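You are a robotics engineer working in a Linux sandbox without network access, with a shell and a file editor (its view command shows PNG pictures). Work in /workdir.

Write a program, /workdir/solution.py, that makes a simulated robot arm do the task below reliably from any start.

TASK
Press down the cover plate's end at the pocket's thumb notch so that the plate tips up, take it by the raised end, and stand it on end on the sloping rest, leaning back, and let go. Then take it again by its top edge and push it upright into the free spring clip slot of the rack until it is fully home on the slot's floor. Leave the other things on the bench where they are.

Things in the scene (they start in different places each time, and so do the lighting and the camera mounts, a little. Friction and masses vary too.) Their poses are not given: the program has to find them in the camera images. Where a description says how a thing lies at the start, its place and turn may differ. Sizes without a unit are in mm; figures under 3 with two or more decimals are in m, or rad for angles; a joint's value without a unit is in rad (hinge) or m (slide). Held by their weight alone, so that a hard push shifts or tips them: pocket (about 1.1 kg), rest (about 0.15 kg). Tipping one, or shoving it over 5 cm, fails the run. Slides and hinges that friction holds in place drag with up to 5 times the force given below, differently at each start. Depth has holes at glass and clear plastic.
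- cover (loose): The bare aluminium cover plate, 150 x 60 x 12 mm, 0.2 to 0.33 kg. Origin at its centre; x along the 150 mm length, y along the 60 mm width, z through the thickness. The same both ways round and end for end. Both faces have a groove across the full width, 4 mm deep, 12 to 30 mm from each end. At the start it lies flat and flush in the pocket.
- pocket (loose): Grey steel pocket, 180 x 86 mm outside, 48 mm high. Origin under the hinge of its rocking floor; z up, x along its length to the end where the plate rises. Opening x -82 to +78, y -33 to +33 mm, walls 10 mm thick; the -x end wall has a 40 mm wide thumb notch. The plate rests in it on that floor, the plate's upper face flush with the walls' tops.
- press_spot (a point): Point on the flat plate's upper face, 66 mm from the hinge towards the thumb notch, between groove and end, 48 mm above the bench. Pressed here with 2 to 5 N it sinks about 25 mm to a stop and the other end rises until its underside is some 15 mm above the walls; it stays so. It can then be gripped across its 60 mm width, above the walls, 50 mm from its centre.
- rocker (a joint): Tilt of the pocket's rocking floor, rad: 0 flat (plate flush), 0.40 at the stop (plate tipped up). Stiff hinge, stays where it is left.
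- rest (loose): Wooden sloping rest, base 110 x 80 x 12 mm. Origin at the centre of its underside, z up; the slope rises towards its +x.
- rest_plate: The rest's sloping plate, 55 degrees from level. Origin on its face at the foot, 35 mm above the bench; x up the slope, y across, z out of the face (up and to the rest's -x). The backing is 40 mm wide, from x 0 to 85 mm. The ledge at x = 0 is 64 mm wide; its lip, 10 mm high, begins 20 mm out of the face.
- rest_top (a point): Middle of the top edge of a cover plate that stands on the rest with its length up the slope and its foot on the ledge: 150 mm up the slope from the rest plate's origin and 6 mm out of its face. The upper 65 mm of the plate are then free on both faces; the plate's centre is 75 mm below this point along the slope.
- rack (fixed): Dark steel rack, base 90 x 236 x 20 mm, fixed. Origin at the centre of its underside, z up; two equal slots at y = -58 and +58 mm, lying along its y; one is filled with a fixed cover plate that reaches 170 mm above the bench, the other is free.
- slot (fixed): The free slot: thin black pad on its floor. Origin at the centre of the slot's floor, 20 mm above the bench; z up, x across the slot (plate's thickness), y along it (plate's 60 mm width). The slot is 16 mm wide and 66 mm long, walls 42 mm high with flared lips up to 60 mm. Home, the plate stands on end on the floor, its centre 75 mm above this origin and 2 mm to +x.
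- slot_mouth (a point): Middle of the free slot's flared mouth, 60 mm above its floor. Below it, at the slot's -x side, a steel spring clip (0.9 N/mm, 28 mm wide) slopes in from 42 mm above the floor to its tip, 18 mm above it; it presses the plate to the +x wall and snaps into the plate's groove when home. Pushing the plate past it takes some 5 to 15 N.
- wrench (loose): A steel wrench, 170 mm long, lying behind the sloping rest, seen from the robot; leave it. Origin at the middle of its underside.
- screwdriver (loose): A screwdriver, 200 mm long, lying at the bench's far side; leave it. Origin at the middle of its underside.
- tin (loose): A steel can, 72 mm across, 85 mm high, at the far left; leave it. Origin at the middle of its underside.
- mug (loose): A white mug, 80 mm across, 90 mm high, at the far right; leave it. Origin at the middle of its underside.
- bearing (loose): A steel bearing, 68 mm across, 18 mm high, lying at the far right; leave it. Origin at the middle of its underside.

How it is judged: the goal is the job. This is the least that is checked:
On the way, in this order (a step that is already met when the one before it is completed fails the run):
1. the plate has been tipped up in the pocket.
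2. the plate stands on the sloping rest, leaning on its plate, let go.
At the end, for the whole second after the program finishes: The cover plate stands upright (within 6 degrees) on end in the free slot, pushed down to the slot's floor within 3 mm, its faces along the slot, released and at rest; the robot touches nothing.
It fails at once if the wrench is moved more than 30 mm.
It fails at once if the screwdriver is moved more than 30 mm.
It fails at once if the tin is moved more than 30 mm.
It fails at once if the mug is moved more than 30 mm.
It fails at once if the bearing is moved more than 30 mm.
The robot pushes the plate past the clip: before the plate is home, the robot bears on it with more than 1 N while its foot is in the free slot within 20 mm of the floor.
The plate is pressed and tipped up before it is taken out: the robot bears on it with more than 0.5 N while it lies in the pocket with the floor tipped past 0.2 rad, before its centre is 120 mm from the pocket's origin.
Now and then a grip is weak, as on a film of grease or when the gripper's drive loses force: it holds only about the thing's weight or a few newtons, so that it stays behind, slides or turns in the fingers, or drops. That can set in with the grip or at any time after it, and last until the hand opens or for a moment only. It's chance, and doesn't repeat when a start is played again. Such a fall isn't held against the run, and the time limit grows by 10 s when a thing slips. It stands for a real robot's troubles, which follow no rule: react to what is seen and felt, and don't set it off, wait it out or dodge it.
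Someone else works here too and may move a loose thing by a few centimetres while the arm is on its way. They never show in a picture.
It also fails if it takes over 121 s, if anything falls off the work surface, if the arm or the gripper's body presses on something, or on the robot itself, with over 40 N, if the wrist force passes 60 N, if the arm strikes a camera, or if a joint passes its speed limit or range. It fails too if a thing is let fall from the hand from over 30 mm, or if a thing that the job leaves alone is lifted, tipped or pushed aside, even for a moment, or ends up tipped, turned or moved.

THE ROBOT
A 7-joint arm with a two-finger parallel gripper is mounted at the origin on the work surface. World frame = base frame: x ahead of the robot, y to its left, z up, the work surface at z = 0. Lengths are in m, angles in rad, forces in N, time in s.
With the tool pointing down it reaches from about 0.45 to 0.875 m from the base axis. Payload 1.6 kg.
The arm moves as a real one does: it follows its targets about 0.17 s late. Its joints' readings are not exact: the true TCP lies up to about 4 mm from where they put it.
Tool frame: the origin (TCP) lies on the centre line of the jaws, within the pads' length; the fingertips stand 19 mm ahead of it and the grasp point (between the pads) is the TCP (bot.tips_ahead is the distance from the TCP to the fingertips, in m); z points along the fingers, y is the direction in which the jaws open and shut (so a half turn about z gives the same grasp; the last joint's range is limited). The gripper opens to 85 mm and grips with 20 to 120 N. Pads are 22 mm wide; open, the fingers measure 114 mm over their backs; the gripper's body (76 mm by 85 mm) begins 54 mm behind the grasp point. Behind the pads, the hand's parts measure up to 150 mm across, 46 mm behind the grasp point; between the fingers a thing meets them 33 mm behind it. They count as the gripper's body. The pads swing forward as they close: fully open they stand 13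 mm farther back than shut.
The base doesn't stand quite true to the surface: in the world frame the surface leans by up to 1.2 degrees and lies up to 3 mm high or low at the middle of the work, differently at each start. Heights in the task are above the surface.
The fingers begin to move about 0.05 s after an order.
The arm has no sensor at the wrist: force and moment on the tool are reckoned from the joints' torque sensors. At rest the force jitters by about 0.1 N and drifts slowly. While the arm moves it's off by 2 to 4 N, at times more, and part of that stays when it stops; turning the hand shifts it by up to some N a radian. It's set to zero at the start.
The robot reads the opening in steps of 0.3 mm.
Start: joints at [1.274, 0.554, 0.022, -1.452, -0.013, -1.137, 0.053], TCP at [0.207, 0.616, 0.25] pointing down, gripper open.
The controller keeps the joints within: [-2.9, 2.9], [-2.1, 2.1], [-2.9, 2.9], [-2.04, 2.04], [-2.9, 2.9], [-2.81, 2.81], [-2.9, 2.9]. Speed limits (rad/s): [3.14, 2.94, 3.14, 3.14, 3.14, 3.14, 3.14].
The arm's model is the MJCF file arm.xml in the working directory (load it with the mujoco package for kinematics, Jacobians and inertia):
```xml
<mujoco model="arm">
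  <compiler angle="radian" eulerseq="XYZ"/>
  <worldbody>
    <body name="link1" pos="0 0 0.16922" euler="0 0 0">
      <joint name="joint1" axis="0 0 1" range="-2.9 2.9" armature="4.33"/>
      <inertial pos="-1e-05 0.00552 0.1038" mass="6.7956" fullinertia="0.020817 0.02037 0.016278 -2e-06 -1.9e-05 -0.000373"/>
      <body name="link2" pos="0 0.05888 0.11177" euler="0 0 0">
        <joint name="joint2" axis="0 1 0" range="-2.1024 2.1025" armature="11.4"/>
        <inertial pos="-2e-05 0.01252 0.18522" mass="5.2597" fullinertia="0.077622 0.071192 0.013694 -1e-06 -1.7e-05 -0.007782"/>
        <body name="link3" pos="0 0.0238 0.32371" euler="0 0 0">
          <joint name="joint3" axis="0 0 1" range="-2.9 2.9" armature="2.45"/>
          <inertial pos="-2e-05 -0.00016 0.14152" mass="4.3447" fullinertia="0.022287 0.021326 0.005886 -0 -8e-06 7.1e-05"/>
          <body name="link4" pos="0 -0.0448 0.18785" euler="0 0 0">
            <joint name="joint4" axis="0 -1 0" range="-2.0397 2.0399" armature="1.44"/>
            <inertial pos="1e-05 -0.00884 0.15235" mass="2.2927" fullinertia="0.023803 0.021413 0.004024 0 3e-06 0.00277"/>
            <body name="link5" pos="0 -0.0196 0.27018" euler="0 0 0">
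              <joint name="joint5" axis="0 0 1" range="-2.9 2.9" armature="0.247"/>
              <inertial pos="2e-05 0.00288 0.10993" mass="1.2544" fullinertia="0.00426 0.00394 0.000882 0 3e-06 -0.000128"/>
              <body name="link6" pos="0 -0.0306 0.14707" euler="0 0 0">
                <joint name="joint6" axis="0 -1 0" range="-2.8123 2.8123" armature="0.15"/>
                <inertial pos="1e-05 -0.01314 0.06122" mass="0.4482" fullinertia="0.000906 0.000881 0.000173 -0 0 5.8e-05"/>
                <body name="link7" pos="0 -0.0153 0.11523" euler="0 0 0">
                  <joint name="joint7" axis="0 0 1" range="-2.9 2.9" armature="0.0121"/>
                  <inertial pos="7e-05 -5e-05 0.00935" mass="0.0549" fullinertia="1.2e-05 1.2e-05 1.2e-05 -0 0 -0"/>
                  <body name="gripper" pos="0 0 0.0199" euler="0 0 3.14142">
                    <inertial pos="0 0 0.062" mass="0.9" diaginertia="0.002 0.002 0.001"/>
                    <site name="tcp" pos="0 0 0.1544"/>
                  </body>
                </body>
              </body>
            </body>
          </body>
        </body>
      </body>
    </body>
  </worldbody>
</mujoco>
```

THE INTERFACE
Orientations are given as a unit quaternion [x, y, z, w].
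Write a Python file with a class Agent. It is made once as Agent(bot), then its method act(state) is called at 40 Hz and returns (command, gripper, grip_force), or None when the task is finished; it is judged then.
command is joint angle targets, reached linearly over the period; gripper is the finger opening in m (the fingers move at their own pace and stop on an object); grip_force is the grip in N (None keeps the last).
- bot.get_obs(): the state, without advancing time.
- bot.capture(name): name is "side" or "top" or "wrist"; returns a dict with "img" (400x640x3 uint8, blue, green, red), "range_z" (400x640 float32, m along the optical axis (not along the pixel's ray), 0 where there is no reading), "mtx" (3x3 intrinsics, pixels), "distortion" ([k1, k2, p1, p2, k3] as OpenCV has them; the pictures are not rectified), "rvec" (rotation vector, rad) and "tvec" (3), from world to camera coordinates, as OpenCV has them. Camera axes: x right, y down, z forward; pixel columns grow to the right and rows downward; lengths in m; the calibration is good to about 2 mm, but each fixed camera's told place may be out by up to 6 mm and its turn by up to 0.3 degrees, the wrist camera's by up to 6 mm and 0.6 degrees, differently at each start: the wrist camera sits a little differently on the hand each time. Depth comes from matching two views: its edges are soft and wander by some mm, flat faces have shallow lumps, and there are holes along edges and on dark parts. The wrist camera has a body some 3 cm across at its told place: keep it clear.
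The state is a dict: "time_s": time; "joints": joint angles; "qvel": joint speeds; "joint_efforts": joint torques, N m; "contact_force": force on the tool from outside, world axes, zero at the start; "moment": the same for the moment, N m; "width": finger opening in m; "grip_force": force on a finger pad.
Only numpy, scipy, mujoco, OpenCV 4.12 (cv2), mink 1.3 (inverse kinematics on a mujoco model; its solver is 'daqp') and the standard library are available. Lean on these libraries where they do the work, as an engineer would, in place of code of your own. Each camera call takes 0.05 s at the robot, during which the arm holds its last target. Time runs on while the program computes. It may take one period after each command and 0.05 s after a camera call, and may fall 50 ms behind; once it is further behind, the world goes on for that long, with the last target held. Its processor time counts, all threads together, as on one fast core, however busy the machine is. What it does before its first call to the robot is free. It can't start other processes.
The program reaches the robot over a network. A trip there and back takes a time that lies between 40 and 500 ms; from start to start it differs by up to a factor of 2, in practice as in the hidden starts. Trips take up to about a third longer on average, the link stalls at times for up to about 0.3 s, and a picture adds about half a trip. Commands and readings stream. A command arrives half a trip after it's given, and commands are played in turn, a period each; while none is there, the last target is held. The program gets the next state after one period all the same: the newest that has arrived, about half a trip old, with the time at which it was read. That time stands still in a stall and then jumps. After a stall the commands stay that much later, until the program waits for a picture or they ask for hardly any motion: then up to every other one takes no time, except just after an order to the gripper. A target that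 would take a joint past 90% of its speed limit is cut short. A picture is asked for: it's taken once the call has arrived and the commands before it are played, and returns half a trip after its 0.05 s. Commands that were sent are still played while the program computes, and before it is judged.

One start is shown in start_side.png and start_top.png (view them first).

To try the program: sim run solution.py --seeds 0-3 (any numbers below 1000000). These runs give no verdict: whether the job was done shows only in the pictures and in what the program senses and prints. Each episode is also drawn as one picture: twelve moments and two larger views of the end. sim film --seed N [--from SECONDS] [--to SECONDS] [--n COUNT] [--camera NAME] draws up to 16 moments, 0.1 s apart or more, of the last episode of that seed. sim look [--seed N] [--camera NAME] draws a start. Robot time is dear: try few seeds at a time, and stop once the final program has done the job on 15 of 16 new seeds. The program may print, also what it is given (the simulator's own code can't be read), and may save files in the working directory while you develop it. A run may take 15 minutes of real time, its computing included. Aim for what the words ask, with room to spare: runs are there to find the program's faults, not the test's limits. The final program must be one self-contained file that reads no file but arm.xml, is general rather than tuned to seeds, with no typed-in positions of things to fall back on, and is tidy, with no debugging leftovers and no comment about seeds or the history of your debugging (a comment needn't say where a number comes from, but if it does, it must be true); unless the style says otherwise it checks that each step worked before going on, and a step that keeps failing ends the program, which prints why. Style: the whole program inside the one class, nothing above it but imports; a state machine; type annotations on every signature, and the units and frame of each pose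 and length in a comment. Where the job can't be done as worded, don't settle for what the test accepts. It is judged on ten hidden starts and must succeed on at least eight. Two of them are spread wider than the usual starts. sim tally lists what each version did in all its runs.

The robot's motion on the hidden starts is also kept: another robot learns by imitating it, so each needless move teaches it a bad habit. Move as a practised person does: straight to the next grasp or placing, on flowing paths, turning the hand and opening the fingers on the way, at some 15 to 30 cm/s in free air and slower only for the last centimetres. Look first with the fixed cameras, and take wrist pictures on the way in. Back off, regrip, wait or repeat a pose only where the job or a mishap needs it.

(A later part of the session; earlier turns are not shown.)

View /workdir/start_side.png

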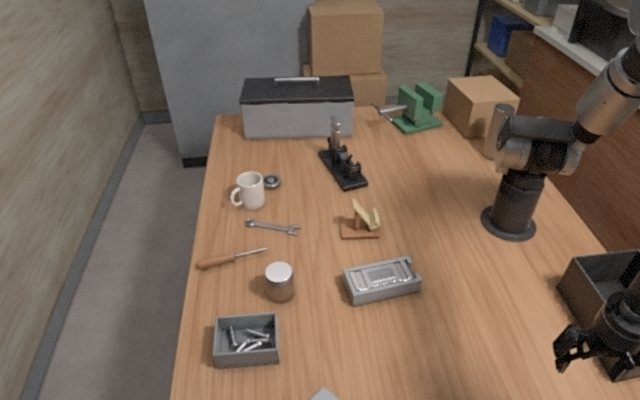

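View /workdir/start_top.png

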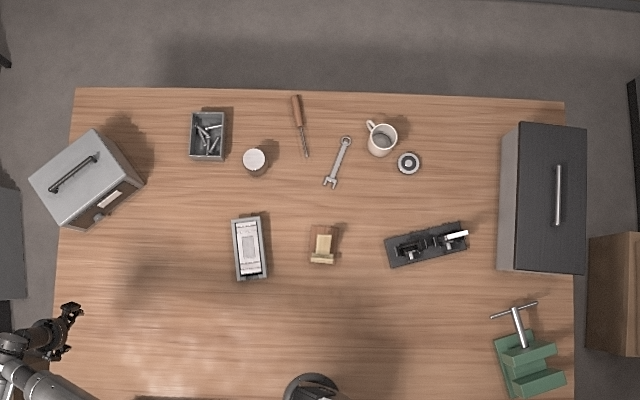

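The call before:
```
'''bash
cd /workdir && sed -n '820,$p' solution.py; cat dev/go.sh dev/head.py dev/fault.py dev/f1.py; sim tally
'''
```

```text
        error = np.linalg.lstsq(rows[:, :5], rows[:, 5], rcond=None)[0][2:]
        return self._pose(pitch=-error[1], roll=-error[0])

    def _level(self, points: NDArray) -> None:
        """Fits the bench frame to the bench's top among points (m, world frame)."""
        points = points[self._within(points, (0.2, -0.6, -0.025), (0.95, 0.6, 0.025))]
        if len(points) < 300:
            return
        terms = np.c_[points[:, :2], np.ones(len(points))]
        error = self._into(self.bench, points)[:, 2]
        error -= np.median(error)
        for band in (0.008, 0.005, 0.003, 0.003):
            keep = np.abs(error) < band
            plane = np.linalg.lstsq(terms[keep], points[keep, 2], rcond=None)[0]
            error = points[:, 2] - terms @ plane
        self.bench = self._pose((0, 0, plane[2]), pitch=-np.arctan(plane[0]), roll=np.arctan(plane[1]))

    # ------------------------------------------------------------------ finding things

    def _match(self, shape: str, heights: NDArray, places: NDArray) -> tuple[NDArray, float]:
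        """The pose at which a shape matches a height map best, and the mismatch there (0 to 1).

        `places` are the bench x, y (m) to try, each at every turn."""
        samples, low, high = self.templates[shape]
        starts = np.ravel_multi_index(self._cells(places), self.MAP_SHAPE)
        best, least = np.eye(4), np.inf
        for yaw in np.radians(np.arange(0, 360, 10)):
            offsets = np.rint(self._out_of(self._pose(yaw=yaw), samples)[:, :2] / self.CELL).astype(int)
            found = heights.take(starts[:, None] + offsets @ (self.MAP_SHAPE[1], 1), mode="clip")
            seen = found > -0.5
            miss = np.clip(np.maximum(low - found, found - high) / 0.008, 0, 1) * seen
            miss = (miss.sum(axis=1) + 10) / (seen.sum(axis=1) + 10)    # seeing little counts against it
            if miss.min() < least:
                best, least = self._pose((*places[miss.argmin()], 0), yaw=yaw), float(miss.min())
        return best, least

    def _detect(self, name: str, shape: str) -> bool:
        """Finds a fixture anywhere within the arm's reach in the view."""
        heights = self._height_map(self.view["points"])
        heights = np.where(heights < -0.5, self._grown(heights, self.CELL), heights)
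        places = np.indices(self.MAP_SHAPE)[:, ::2, ::2].reshape(2, -1).T * self.CELL + self.MAP_CORNER
        skin = self.skins[shape]
        middle = skin[np.linalg.norm(skin[:, :2], axis=1) < 0.002, 2].max()
        reach = np.linalg.norm(places, axis=1)
        places = places[(np.abs(self._height_at(heights, places) - middle) < 0.010) & (reach > 0.3) & (reach < 0.92)]
        if len(places) == 0:
            return False
        pose, miss = self._match(shape, heights, places)
        pose = self._fit_fixture(shape, pose)
        # The outlines are the same end for end: compare the heights where the two ways round differ.
        # In doubt the thing is taken to face the robot.
        turned = pose @ self._pose((skin[:, 0].min() + skin[:, 0].max(), 0, 0), yaw=np.pi)
        one, other = (self._height_map(self._out_of(way, skin)) for way in (pose, turned))
        telling = (np.abs(one - other) > 0.012) & (np.minimum(np.minimum(one, other), heights) > -0.5)
        agreement = np.sum(((one - other) * (2 * heights - one - other))[telling]) + 0.04 * pose[0, 0]
        self.poses[name] = pose if agreement >= 0 else self._fit_fixture(shape, turned)
        return miss < 0.42

    def _relocate(self, name: str) -> bool:
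        """Finds a fixture again in the view, near where it was: it may have been moved."""
        flush = name == "pocket" and self._is_in_pocket(self.plate) and abs(self._pitch(self.plate)) < 0.05
        shape = "full" if flush else name
        coarse = self._around(self.poses[name], 0.064, 0.008, 0.42, 9)
        supports = self._support(shape, coarse, 0.003, 200)
        fine = []
        for _ in range(5):      # the likeliest places that lie apart
            pose = coarse[supports.argmax()]
            supports[np.linalg.norm(coarse[:, :2, 3] - pose[:2, 3], axis=1) < 0.013] = -np.inf
            fine.extend(self._around(pose, 0.006, 0.003, 0.08, 5))
        pose = fine[self._support(shape, np.array(fine), 0.001, 400).argmax()]
        fits = np.array([self._fit_fixture(shape, guess) for guess in (self.poses[name], pose)])
        supports = self._support(shape, fits)
        if supports.max() < self.LEAST_SEEN[name]:
            return False
        self.poses[name] = fits[supports.argmax()]
        return True

    def _around(self, pose: NDArray, reach: float, step: float, turn: float, turns: int) -> NDArray:
        """Poses on a grid of shifts up to `reach` (m) along the bench and of turns up to `turn` (rad)."""
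        steps = np.arange(-reach, reach + step / 2, step)
        shifts = np.zeros((len(steps) ** 2, 4, 4))
        shifts[:, :2, 3] = list(product(steps, steps))
        turned = np.array([pose @ self._pose(yaw=yaw) for yaw in np.linspace(-turn, turn, turns)])
        return (turned[:, None] + shifts).reshape(-1, 4, 4)

    def _fit_fixture(self, shape: str, guess: NDArray) -> NDArray:
        """The pose of a shape standing on the bench, fitted to the view."""
        skin, points = self.skins[shape], self.view["raised"]
        points = points[self._within(self._into(guess, points), skin.min(0) - 0.012, skin.max(0) + 0.012)]
        return self._fit(self.shapes[shape], guess, self._thinned(points, 900), self.view["camera"][:3, 3],
                         (0, 1, 5), 0.012, self.view["noise"])

    def _loose_points(self, centre: NDArray, radius: float) -> NDArray:
        """The view's points within `radius` (m) of a place that lie on no fixture."""
        points, eye = self.view["raised"], self.view["camera"][:3, 3]
        points = self._thinned(points[np.linalg.norm(points - centre, axis=1) < radius], round(radius * 50000))
        parts = [(name, pose) for name, pose in self.poses.items()] + [("plate", self._fixed_plate())]
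        for shape, pose in parts:
            skin = self.skins[shape]
            near = np.flatnonzero(self._within(self._into(pose, points), skin.min(0) - 0.01, skin.max(0) + 0.01))
            gaps = self._gaps(self.shapes[shape], pose, points[near], eye)[0]
            points = np.delete(points, near[gaps < 1.2 * self.view["noise"]], axis=0)
        return points

    def _support(self, shape: str, poses: NDArray, slack: float = 0.0, count: int = 1500) -> NDArray:
        """How well the view bears out each pose of a shape: area seen less twice the area seen through (m2).

        At most `count` samples of its surface are tried, with `slack` (m) more tolerance than usual."""
        poses = (np.linalg.inv(self.view["camera"]) @ poses).astype(np.float32)
        samples, normals = self.samples[shape]
        eyes = -np.einsum("pij,pi->pj", poses[:, :3, :3], poses[:, :3, 3])      # m, in the shape's frame
        front = np.flatnonzero((eyes[::max(len(eyes) // 20, 1)] @ normals.T > np.sum(samples * normals, 1)).any(0))
        area = self.SPACING ** 2 * max(len(front) / count, 1)
        samples, normals = samples[front[:count]], normals[front[:count]]
        x, y, z = (poses[:, axis, :3] @ samples.T + poses[:, axis, 3:] for axis in range(3))
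        z = np.maximum(z, 0.01)
        facing = (eyes @ normals.T - np.sum(samples * normals, axis=1)) / np.sqrt(x * x + y * y + z * z)
        depth, lens = self.view["depth"], self.view["lens"]
        column = np.clip(x / z * lens[0, 0] + lens[0, 2] + 0.5, 0, depth.shape[1] - 1).astype(np.int32)
        row = np.clip(y / z * lens[1, 1] + lens[1, 2] + 0.5, 0, depth.shape[0] - 1).astype(np.int32)
        pixel = row * depth.shape[1] + column
        size = 2 * round(slack * lens[0, 0] / float(np.median(z[0]))) + 1 if len(samples) else 1
        nearest = cv2.erode(np.where(depth > 0, depth, np.float32(9)), np.ones((size, size), np.uint8)).take(pixel)
        depth = depth.take(pixel)
        seen, scale = (depth > 0) & (facing > 0.12), facing / (self.view["noise"] + slack)
        agreeing, pierced = seen & (np.abs(depth - z) * scale < 1), seen & ((nearest - z) * scale > 2)
        return area * (agreeing.sum(axis=1) - 2 * pierced.sum(axis=1))

    def _best_plate(self, guesses: Sequence[NDArray], points: NDArray,
                    fit: Callable[[NDArray, NDArray], NDArray], count: int = 2) -> tuple[float, NDArray]:
        """Support (m2) and pose of the best of the `count` likeliest guesses, fitted to the points."""
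        size = np.array([self.LENGTH, self.WIDTH, self.THICK]) / 2 + 0.012
        guesses = np.array(guesses)
        fits = np.array([fit(guess, self._thinned(points[self._within(self._into(guess, points), -size, size)], 1200))
                         for guess in guesses[np.argsort(-self._support("plate", guesses, 0.002))[:count]]])
        supports = self._support("plate", fits)
        return float(supports.max()), fits[supports.argmax()]

    def _fit_plate(self, guess: NDArray, points: NDArray) -> NDArray:
        return self._fit(self.shapes["plate"], guess, points, self.view["camera"][:3, 3], range(6),
                         0.010, self.view["noise"])

    def _refine_plate(self, guesses: Sequence[NDArray]) -> bool:
        """Measures the free plate's pose in the view, starting from guesses."""
        support, pose = self._best_plate(guesses, self._loose_points(guesses[0][:3, 3], 0.125), self._fit_plate)
        if support < 0.0003:
            return False
        self.plate = pose
        return True

    def _seek_plate(self, camera: str) -> bool:
        """Takes a picture and searches all of it for the plate, however it lies."""
        self._look(camera)
        for name in self.poses:
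            self._relocate(name)
        points = self._loose_points(self.lost_at * (1, 1, 0), 0.55)
        known = self._height_at(self._grown(self.clutter, 0.021), points)
        fixed = self._within(self._into(self._fixed_plate(), points), (-0.09, -0.045, -0.02), (0.09, 0.045, 0.02))
        points = points[(points[:, 2] < 0.205) & (points[:, 0] > 0.25) & ~fixed
                        & ((known == 0) | (points[:, 2] > known + 0.012))]
        sparse = points[np.unique(np.rint(points / 0.004) @ (1e6, 1e3, 1), return_index=True)[1]]
        # Each with the area (m2) that must be seen: less will do where the plate is to be expected.
        least = 0.0012 if camera == "wrist" else 0.003
        trials = [(self._pocket_guesses(), 0.003), ([self._plate_on_rest()], least), (self._slot_guesses(), least)]
        trials += [(guesses, 0.003) for guesses in self._plate_patches(sparse)]
        support, pose = 0.0, None
        for guesses, needed in trials:
            seen, fitted = self._best_plate(guesses, points, self._fit_plate)
            gaps = self._gaps(self.shapes["plate"], fitted, sparse, self.view["camera"][:3, 3])[0]
            seen = min(seen, np.sum(gaps < self.view["noise"]) * 0.004 ** 2)    # other things' faces don't count
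            if seen > max(support, needed) and self._is_possible(fitted):
                support, pose = seen, fitted
        if pose is None:
            return False
        # Of its four like poses take the one with the length and a face upwards, or as in the slot.
        front = -self.poses["rack"][:3, 0] if abs(pose[2, 0]) > 0.97 else np.array([0, 0, 1.0])
        flip_x, flip_z = np.sign(pose[2, 0]), np.sign(pose[:3, 2] @ front)
        self.plate = pose @ np.diag([flip_x, flip_x * flip_z, flip_z, 1])
        self.lost_at = self.plate[:3, 3]
        return True

    def _is_possible(self, plate: NDArray) -> bool:
        """False for a pose sunk in the bench or the pocket's floor, whose own faces can pass for a plate."""
        lowest = self._out_of(plate, self.skins["plate"])[:, 2].min()
        return bool(lowest > -1.5 * self.view["noise"] and plate[2, 3] > (0.034 if self._is_in_pocket(plate) else 0.004))

    def _plate_patches(self, points: NDArray) -> list[list[NDArray]]:
        """For each of the largest flat patches among points, plate poses with it as a face or an edge."""
        patches = []
        for _ in range(4):
            if len(points) < 40:
                break
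            seeds = points[self.rng.integers(len(points), size=60)]
            around = [points[near] for near in KDTree(points).query_ball_point(seeds, 0.022)]
            normals = np.array([np.linalg.eigh(np.cov(near.T, ddof=0))[1][:, 0] for near in around])
            offsets = points - seeds[:, None]
            flat = np.abs(np.einsum("spi,si->sp", offsets, normals)) < 0.0055
            best = np.argmax(np.sum(flat & (np.linalg.norm(offsets, axis=2) < 0.08), axis=1))
            members = np.flatnonzero(flat[best])
            tree = KDTree(points[members])
            groups = connected_components(tree.sparse_distance_matrix(tree, 0.011), directed=False)[1]
            members = members[groups == np.bincount(groups).argmax()]
            patch, points = points[members], np.delete(points, members, axis=0)
            if len(patch) < 20:
                continue
            middle = patch.mean(axis=0)
            axes = np.linalg.svd(patch - middle, full_matrices=False)[2]
            normal = axes[2] * np.sign(axes[2] @ (self.view["camera"][:3, 3] - middle))
            centre, sides, angle = cv2.minAreaRect(((patch - middle) @ axes[:2].T).astype(np.float32))
            angle = np.radians(angle + 90 * (sides[1] > sides[0]))
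            length = np.array([np.cos(angle), np.sin(angle)]) @ axes[:2]
            face = np.eye(4)
            face[:3] = np.c_[length, np.cross(normal, length), normal, middle + np.array(centre) @ axes[:2]]
            hidden = max(self.LENGTH - max(sides), 0) / 2
            patches.append([face @ self._pose((slide, 0, -depth / 2), roll=roll) for slide in (0, -hidden, hidden)
                            for depth, roll in ((self.THICK, 0.0), (self.WIDTH, np.pi / 2))])
        return patches

    def _refine_held(self) -> bool:
        """Measures how the plate sits in the fingers: it can slide and turn in the pads' plane."""
        tool = self.view["tool"]
        eye = self._into(tool, self.view["camera"][:3, 3])
        points = self._loose_points(tool[:3, 3], 0.16)

        def fit(guess: NDArray, near: NDArray) -> NDArray:
            return tool @ self._fit(self.shapes["plate"], np.linalg.inv(tool) @ guess, self._into(tool, near), eye,
                                    (0, 2, 4), 0.010, self.view["noise"], pivot=np.zeros(3))

        support, pose = self._best_plate([tool @ self.held], points, fit)
        moved = np.linalg.norm((pose - tool @ self.held)[:3, 3]) > 0.003
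        if moved or support < 0.0004:
            slips = [tool @ self._pose(pitch=turn) @ self.held @ self._pose((-slide, 0, 0))
                     for turn, slide in product(np.radians(np.arange(-75, 76, 3)), np.arange(0, 0.036, 0.005))]
            support, pose = max((support, pose), self._best_plate(slips, points, fit, 4), key=self._first)
        if support < 0.0002:
            return False
        self.held = np.linalg.inv(tool) @ pose
        return True

    # ------------------------------------------------------------------ shapes and fitting

    def _build_shapes(self) -> dict[str, tuple[NDArray, NDArray, NDArray]]:
        """Each thing as boxes (x, y and z ranges in mm, in its own frame), turned into faces."""
        same = np.eye(4)
        plate = [((-45, 45), (-30, 30), (-6, 6)),
                 ((45, 63), (-30, 30), (-2, 2)), ((63, 75), (-30, 30), (-6, 6)),
                 ((-63, -45), (-30, 30), (-2, 2)), ((-75, -63), (-30, 30), (-6, 6))]
        pocket = [(same, box) for box in (
            ((-92, 88), (33, 43), (0, 48)), ((-92, 88), (-43, -33), (0, 48)), ((78, 88), (-33, 33), (0, 48)),
            ((-92, -82), (20, 33), (0, 48)), ((-92, -82), (-33, -20), (0, 48)), ((-92, -82), (-20, 20), (0, 18)))]
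        flush = self._pose((0, 0, self.WALL_TOP - self.THICK / 2))
        slope = self._pose(self.REST_FOOT, pitch=-self.SLOPE)
        rest = [(same, ((-55, 55), (-40, 40), (0, 12))), (same, ((6, 18), (-16, 16), (12, 74))),
                (slope, ((0, 85), (-20, 20), (-8, 0))), (slope, ((-6, 0), (-32, 32), (-8, 24))),
                (slope, ((0, 10), (-32, 32), (20, 24)))]
        rack = [(same, ((-45, 45), (-118, 118), (0, 20)))]
        for side in (-1, 1):
            slot = self._pose((0, side * self.SLOT_Y, self.SLOT_FLOOR))
            rack += [(slot, ((-40, -36), (-14, 14), (0, 38))), (slot, ((-36, -10), (-5, 5), (28, 31))),
                     (slot @ self._pose((-0.0105, 0, 0.042), pitch=-0.43), ((-2, 0), (-14, 14), (-26, 0)))]
            # Walls: turn about z, distance from the slot's centre (m), extent along the wall (mm).
            for yaw, distance, extent in ((0, 0.008, (-30, 30)), (np.pi / 2, 0.033, (-12, 12)),
                                          (-np.pi / 2, 0.033, (-12, 12)),
                                          (np.pi, 0.008, (20, 30)), (np.pi, 0.008, (-30, -20))):
                wall = slot @ self._pose(yaw=yaw) @ self._pose((distance, 0, 0.042))
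                rack += [(wall, ((0, 4), extent, (-42, 0))),
                         (wall @ self._pose(pitch=0.5), ((0, 3), extent, (0, 21.5)))]
        tips = 1000 * self._tips(self.OPEN)
        pads = [(same, ((-11, 11), y, (tips - 37.5, tips))) for y in ((42.7, 50), (-50, -42.7))]
        boxes = {"plate": [(same, box) for box in plate], "pocket": pocket, "rest": rest, "rack": rack,
                 "full": pocket + [(flush, box) for box in plate], "pads": pads}
        return {name: self._faces(parts) for name, parts in boxes.items()}

    @classmethod
    def _faces(cls, boxes: Sequence[tuple[NDArray, ArrayLike]]) -> tuple[NDArray, NDArray, NDArray]:
        """Centres (m), axes (rows: two along the face, then its normal) and half sizes (m) of the
        boxes' faces, leaving out those buried in another box."""
        solids = [(pose, *np.array(ranges).T / 1000) for pose, ranges in boxes]
        centres, axes, halves = [], [], []
        for (pose, low, high), normal, sign in product(solids, range(3), (-1, 1)):
            order = [(normal + 1) % 3, (normal + 2) % 3, normal]
            half, frame = (high - low)[order] / 2, sign * pose[:3, order].T
            centre = cls._out_of(pose, (low + high) / 2) + frame[2] * half[2]
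            rim = centre + 1e-4 * frame[2] + np.array(list(product((-0.99, 0.99), repeat=2))) * half[:2] @ frame[:2]
            if not any(cls._within(cls._into(other, rim), *corners).all() for other, *corners in solids):
                centres.append(centre)
                axes.append(frame)
                halves.append(half * (1, 1, 0))
        return np.array(centres), np.array(axes), np.array(halves)

    def _skin(self, faces: tuple[NDArray, NDArray, NDArray], spacing: float) -> tuple[NDArray, NDArray]:
        """Points about `spacing` (m) apart on the faces, in random order, and their normals."""
        points, normals = [], []
        for centre, axes, half in zip(*faces):
            counts = np.maximum(np.rint(2 * half[:2] / spacing).astype(int), 1)
            grid = ((np.indices(counts).reshape(2, -1).T + 0.5) / counts * 2 - 1) * half[:2]
            points.append(centre + grid @ axes[:2])
            normals.append(np.tile(axes[2], (len(grid), 1)))
        order = self.rng.permutation(sum(map(len, points)))
        return np.vstack(points)[order].astype(np.float32), np.vstack(normals)[order].astype(np.float32)

    def _template(self, shape: str) -> tuple[NDArray, NDArray, NDArray]:
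        """Places (m, own frame) on and around a fixture, and the least and most height (m) at each."""
        skin = self.skins[shape]
        middle = np.r_[self.MAP_CORNER + self.CELL * np.array(self.MAP_SHAPE) / 2, 0]
        heights = self._height_map(skin + middle).clip(0)
        samples = self.rng.uniform(skin.min(0) - 0.018, skin.max(0) + 0.018, (320, 3))
        low = self._height_at(-self._grown(-heights, self.CELL), samples + middle) - 0.004
        high = self._height_at(self._grown(heights, self.CELL), samples + middle) + 0.004
        return samples, low, high

    def _gaps(self, faces: tuple[NDArray, NDArray, NDArray], pose: NDArray, points: NDArray,
              eye: NDArray) -> tuple[NDArray, NDArray]:
        """Distance (m) and direction to each point from the nearest face turned towards the eye."""
        centres, axes, halves = faces
        front = np.sum((self._into(pose, eye) - centres) * axes[:, 2], axis=1) > 0
        centres, axes = centres[front], axes[front]
        halves = np.maximum(halves[front] - 0.0005, 0).ravel().astype(np.float32)  # depth frays at edges
        local = self._into(pose, points) @ axes.reshape(-1, 3).T - np.einsum("fij,fj->fi", axes, centres).ravel()
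        local = local.astype(np.float32)
        offsets = (local - np.clip(local, -halves, halves)).reshape(len(points), len(axes), 3)
        nearest = np.einsum("pfi,pfi->pf", offsets, offsets).argmin(axis=1)
        offsets = np.einsum("pi,pij->pj", offsets[np.arange(len(points)), nearest], axes[nearest])
        gaps = np.linalg.norm(offsets, axis=1)
        return gaps, offsets @ pose[:3, :3].T / (gaps[:, None] + 1e-9)

    def _fit(self, faces: tuple[NDArray, NDArray, NDArray], pose: NDArray, points: NDArray, eye: NDArray,
             freedoms: Sequence[int], coarse: float, fine: float, pivot: Optional[NDArray] = None) -> NDArray:
        """Robust fit of a shape's pose to points seen from `eye`, all in one frame.

        `freedoms` picks from shifts along x, y, z (0 to 2) and turns about them (3 to 5). Points
        count up to a distance from the faces that shrinks from `coarse` to `fine` (m)."""
        freedoms = list(freedoms)
        damping = np.diag(np.array([1, 1, 1, 0.002, 0.002, 0.002])[freedoms])
        for band in np.r_[np.geomspace(coarse, fine, 10), [fine] * 4]:
            gaps, directions = self._gaps(faces, pose, points, eye)
            centre = pose[:3, 3] if pivot is None else pivot
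            jacobian = np.c_[directions, np.cross(points - centre, directions)][:, freedoms]
            weighted = jacobian.T * np.clip(1 - (gaps / band) ** 2, 0, None) ** 2
            step = np.zeros(6)
            step[freedoms] = np.linalg.solve(weighted @ jacobian + damping, weighted @ gaps)
            change = np.eye(4)
            change[:3, :3] = cv2.Rodrigues(step[3:])[0]
            change[:3, 3] = step[:3] + centre - change[:3, :3] @ centre
            pose = change @ pose
        return pose

    # ------------------------------------------------------------------ small geometry

    @staticmethod
    def _pose(place: ArrayLike = (0, 0, 0), yaw: float = 0.0, pitch: float = 0.0, roll: float = 0.0) -> NDArray:
        """A pose from a place (m) and turns (rad) about z, then the new y, then the new x."""
        pose = np.eye(4)
        pose[:3, :3], pose[:3, 3] = Rotation.from_euler("ZYX", [yaw, pitch, roll]).as_matrix(), place
        return pose

    @staticmethod
    def _shifted(pose: NDArray, shift: ArrayLike) -> NDArray:
        """A pose moved by `shift` (m) in the frame it is given in."""
        moved = pose.copy()
        moved[:3, 3] += shift
        return moved

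    def _backed(self, tool: NDArray, distance: float) -> NDArray:
        """A tool pose drawn back along the fingers by `distance` (m)."""
        return self._shifted(tool, -distance * tool[:3, 2])

    @staticmethod
    def _out_of(pose: NDArray, points: NDArray) -> NDArray:
        """Points (m) given in a pose's own frame, in the frame the pose is given in."""
        return points @ pose[:3, :3].T + pose[:3, 3]

    @staticmethod
    def _into(pose: NDArray, points: NDArray) -> NDArray:
        """The inverse of `_out_of`."""
        return (points - pose[:3, 3]) @ pose[:3, :3]

    @staticmethod
    def _within(points: NDArray, low: ArrayLike, high: ArrayLike) -> NDArray:
        """Which points lie in the box between two corners."""
        inside = (points > low) & (points < high)
        return inside[:, 0] & inside[:, 1] & inside[:, 2]

    @staticmethod
    def _pitch(plate: NDArray) -> float:
        """Angle (rad) of the plate's length from level."""
        return float(np.arcsin(np.clip(plate[2, 0], -1, 1)))

    @staticmethod
    def _first(option: tuple) -> float:
        return option[0]

    def _thinned(self, points: NDArray, count: int) -> NDArray:
        return points if len(points) <= count else points[self.rng.choice(len(points), count, replace=False)]
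#!/bin/bash
cd /workdir; cat solution.py dev/head.py $2 > dev/logged.py; sim run dev/logged.py --seeds $1

Base=Agent
import pickle, time, os
class Tap:
    def __init__(s,b): s.b=b; s.tips_ahead=b.tips_ahead; s.get_obs=b.get_obs
    def capture(s,n): s.last=s.b.capture(n); return s.last
class Agent(Base):
    FAULT=None
    def __init__(s,bot):
        super().__init__(Tap(bot)); s.L=[]; s.V=[]; s.id=None; s.cur='-'; s.t0=0
        np.set_printoptions(precision=1,suppress=True,linewidth=200)
        for n in 'survey press take stand regrip insert push check find'.split(): s.wrap(n)
    def wrap(s,n):
        f=getattr(s,'_'+n)
        def g():
            s.cur=n; s.t0=len(s.L); print(f"[{s.obs['time_s']:.1f}] {n}"); return (yield from f())
        setattr(s,'_'+n,g)
    def _look(s,name):
        super()._look(name); s.view['shot']=s.bot.last
        if s.id is None: s.id=int(abs(s.view['shot']['tvec'][2])*1e7)%100000; print('ID',s.id,'shift',s.mount_shift*1e3)
        s.V.append(dict(name=name,state=s.cur,shot=s.view['shot'],camera=s.view['camera'],tool=s.view['tool'],obs=s.obs,q=s.arm.q,bench=s.bench,items=[],poses=dict(s.poses),held=s.held,plate=s.plate,mount=s.mount,shift=s.mount_shift,side=s.free_side,clutter=s.clutter))
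    def d(s,A,B):
        E=np.linalg.inv(A)@B; return f"{E[:3,3]*1e3} {np.degrees(Rotation.from_matrix(E[:3,:3]).as_rotvec())}"
    def _match(s,*a):
        r=super()._match(*a); s.miss=r[1]; return r
    def _best_plate(s,*a):
        r=super()._best_plate(*a); s.sup=r[0]*1e4; return r
    def _detect(s,n,sh):
        r=super()._detect(n,sh); T=s.poses[n]; print(f"   {n} {T[:2,3]*1e3} {np.degrees(np.arctan2(T[1,0],T[0,0])):.0f} miss {s.miss:.2f}"); s.V[-1]['items'].append((sh,T)); return r
    def _relocate(s,n):
        o=s.poses[n]; sh=n; r=super()._relocate(n); print(f"   {n} {r} {s.d(o,s.poses[n])} sup {s._support(n,s.poses[n][None])[0]*1e4:.0f}"); s.V[-1]['items'].append((sh,s.poses[n])); return r
    def _refine_plate(s,g):
        r=super()._refine_plate(g); print(f"   plate {r} {s.d(g[0],s.plate)} sup {s.sup:.0f}"); s.V[-1]['items'].append(('plate',s.plate)); return r
    def _refine_held(s):
        o=s.held; r=super()._refine_held(); print(f"   held {r} {s.d(o,s.held)} sup {s.sup:.0f} w {s.obs['width']*1e3:.1f}"); s.V[-1]['items'].append(('plate',s.view['tool']@s.held)); return r
    def _seek_plate(s,c):
        r=super()._seek_plate(c); print('   seek',s.V[-1]['name'],r,s.plate[:3,3]*1e3,s.plate[2,:3].round(2).tolist()); s.V[-1]['items'].append(('plate',s.plate)); return r
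    def _halt(s,x):
        print('   HALT',s.obs['time_s'],s.obs['contact_force'],s.obs['width']); yield from super()._halt(x)
    def fault(s,r): return r
    def act(s,st):
        t=time.process_time(); r=super().act(st)
        if s.id is not None and not hasattr(s,'f'): s.f=open(f'data/r{s.id}.pkl','wb'); s.nv=0
        if r is not None:
            r=s.fault(r); s.L.append(dict(st,cmd=r[0],open=r[1],state=s.cur,cpu=time.process_time()-t,bench=s.bench)); pickle.dump(('L',s.L[-1]),s.f)
            F=s.L[-1]['contact_force']
        for v in s.V[s.nv:]: pickle.dump(('V',v),s.f)
        s.nv=len(s.V); s.f.flush()
        if r is None:
            o=[]
            import itertools
            for n,g in itertools.groupby(s.L,lambda l:l['state']):
                F=np.array([l['contact_force'] for l in g]); o.append(f"{n}:{np.linalg.norm(F-np.median(F,0),axis=1).max():.0f}")
            print('   F',*o)
        return r
    def _mount_turn(s,t):
        r=super()._mount_turn(t); s.turn=r
        if s.cur=='insert': print('   turn',np.degrees(Rotation.from_matrix(r[:3,:3]).as_rotvec())*10)
        return r
def _fault(s,r):
    f=FAULTS.get(s.id)
    if not f or getattr(s,'fdone',0): return r
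    state,t,dur,w=f
    if s.cur==state and not hasattr(s,'f0') and len(s.L)-s.t0>=t*40: s.f0=len(s.L); print('   FAULT',f,s.obs['time_s'])
    if hasattr(s,'f0'):
        if len(s.L)-s.f0>=dur*40 or r[1]>0: s.fdone=1
        else: return r[0],w,r[2]
    return r
Agent.fault=_fault
FAULTS={72139:('insert',0.5,.3,.022),90163:('insert',1.0,.3,.022),9984:('stand',1.1,.3,.068),82908:('push',0.9,9,.0125)}
version 1, dev/cap.py: 4 runs, on seeds 0-3; peak wrist force 0 N, highest fall 0 mm, largest shift of a thing to be left alone 0 mm
version 2, dev/survey.py: 1 runs, on seeds 1; peak wrist force 1 N, highest fall 0 mm, largest shift of a thing to be left alone 0 mm
version 3, dev/logged.py: 1 runs, on seeds 1; peak wrist force 12 N, highest fall 0 mm, largest shift of a thing to be left alone 0 mm
version 4, dev/logged.py: 3 runs, on seeds 0,2-3; peak wrist force 24 N, highest fall 0 mm, largest shift of a thing to be left alone 0 mm
version 5, dev/logged.py: 4 runs, on seeds 0,4,8,11; peak wrist force 60 N, highest fall 0 mm, largest shift of a thing to be left alone 0 mm
version 6, dev/logged.py: 4 runs, on seeds 4,7,9,11; peak wrist force 48 N, highest fall 0 mm, largest shift of a thing to be left alone 0 mm
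version 7, dev/logged.py: 4 runs, on seeds 0-3; peak wrist force 20 N, highest fall 97 mm, largest shift of a thing to be left alone 0 mm
version 8, dev/logged.py: 4 runs, on seeds 0-2,7; peak wrist force 63 N, highest fall 93 mm, largest shift of a thing to be left alone 24 mm
The program as it stands hasn't run.
```

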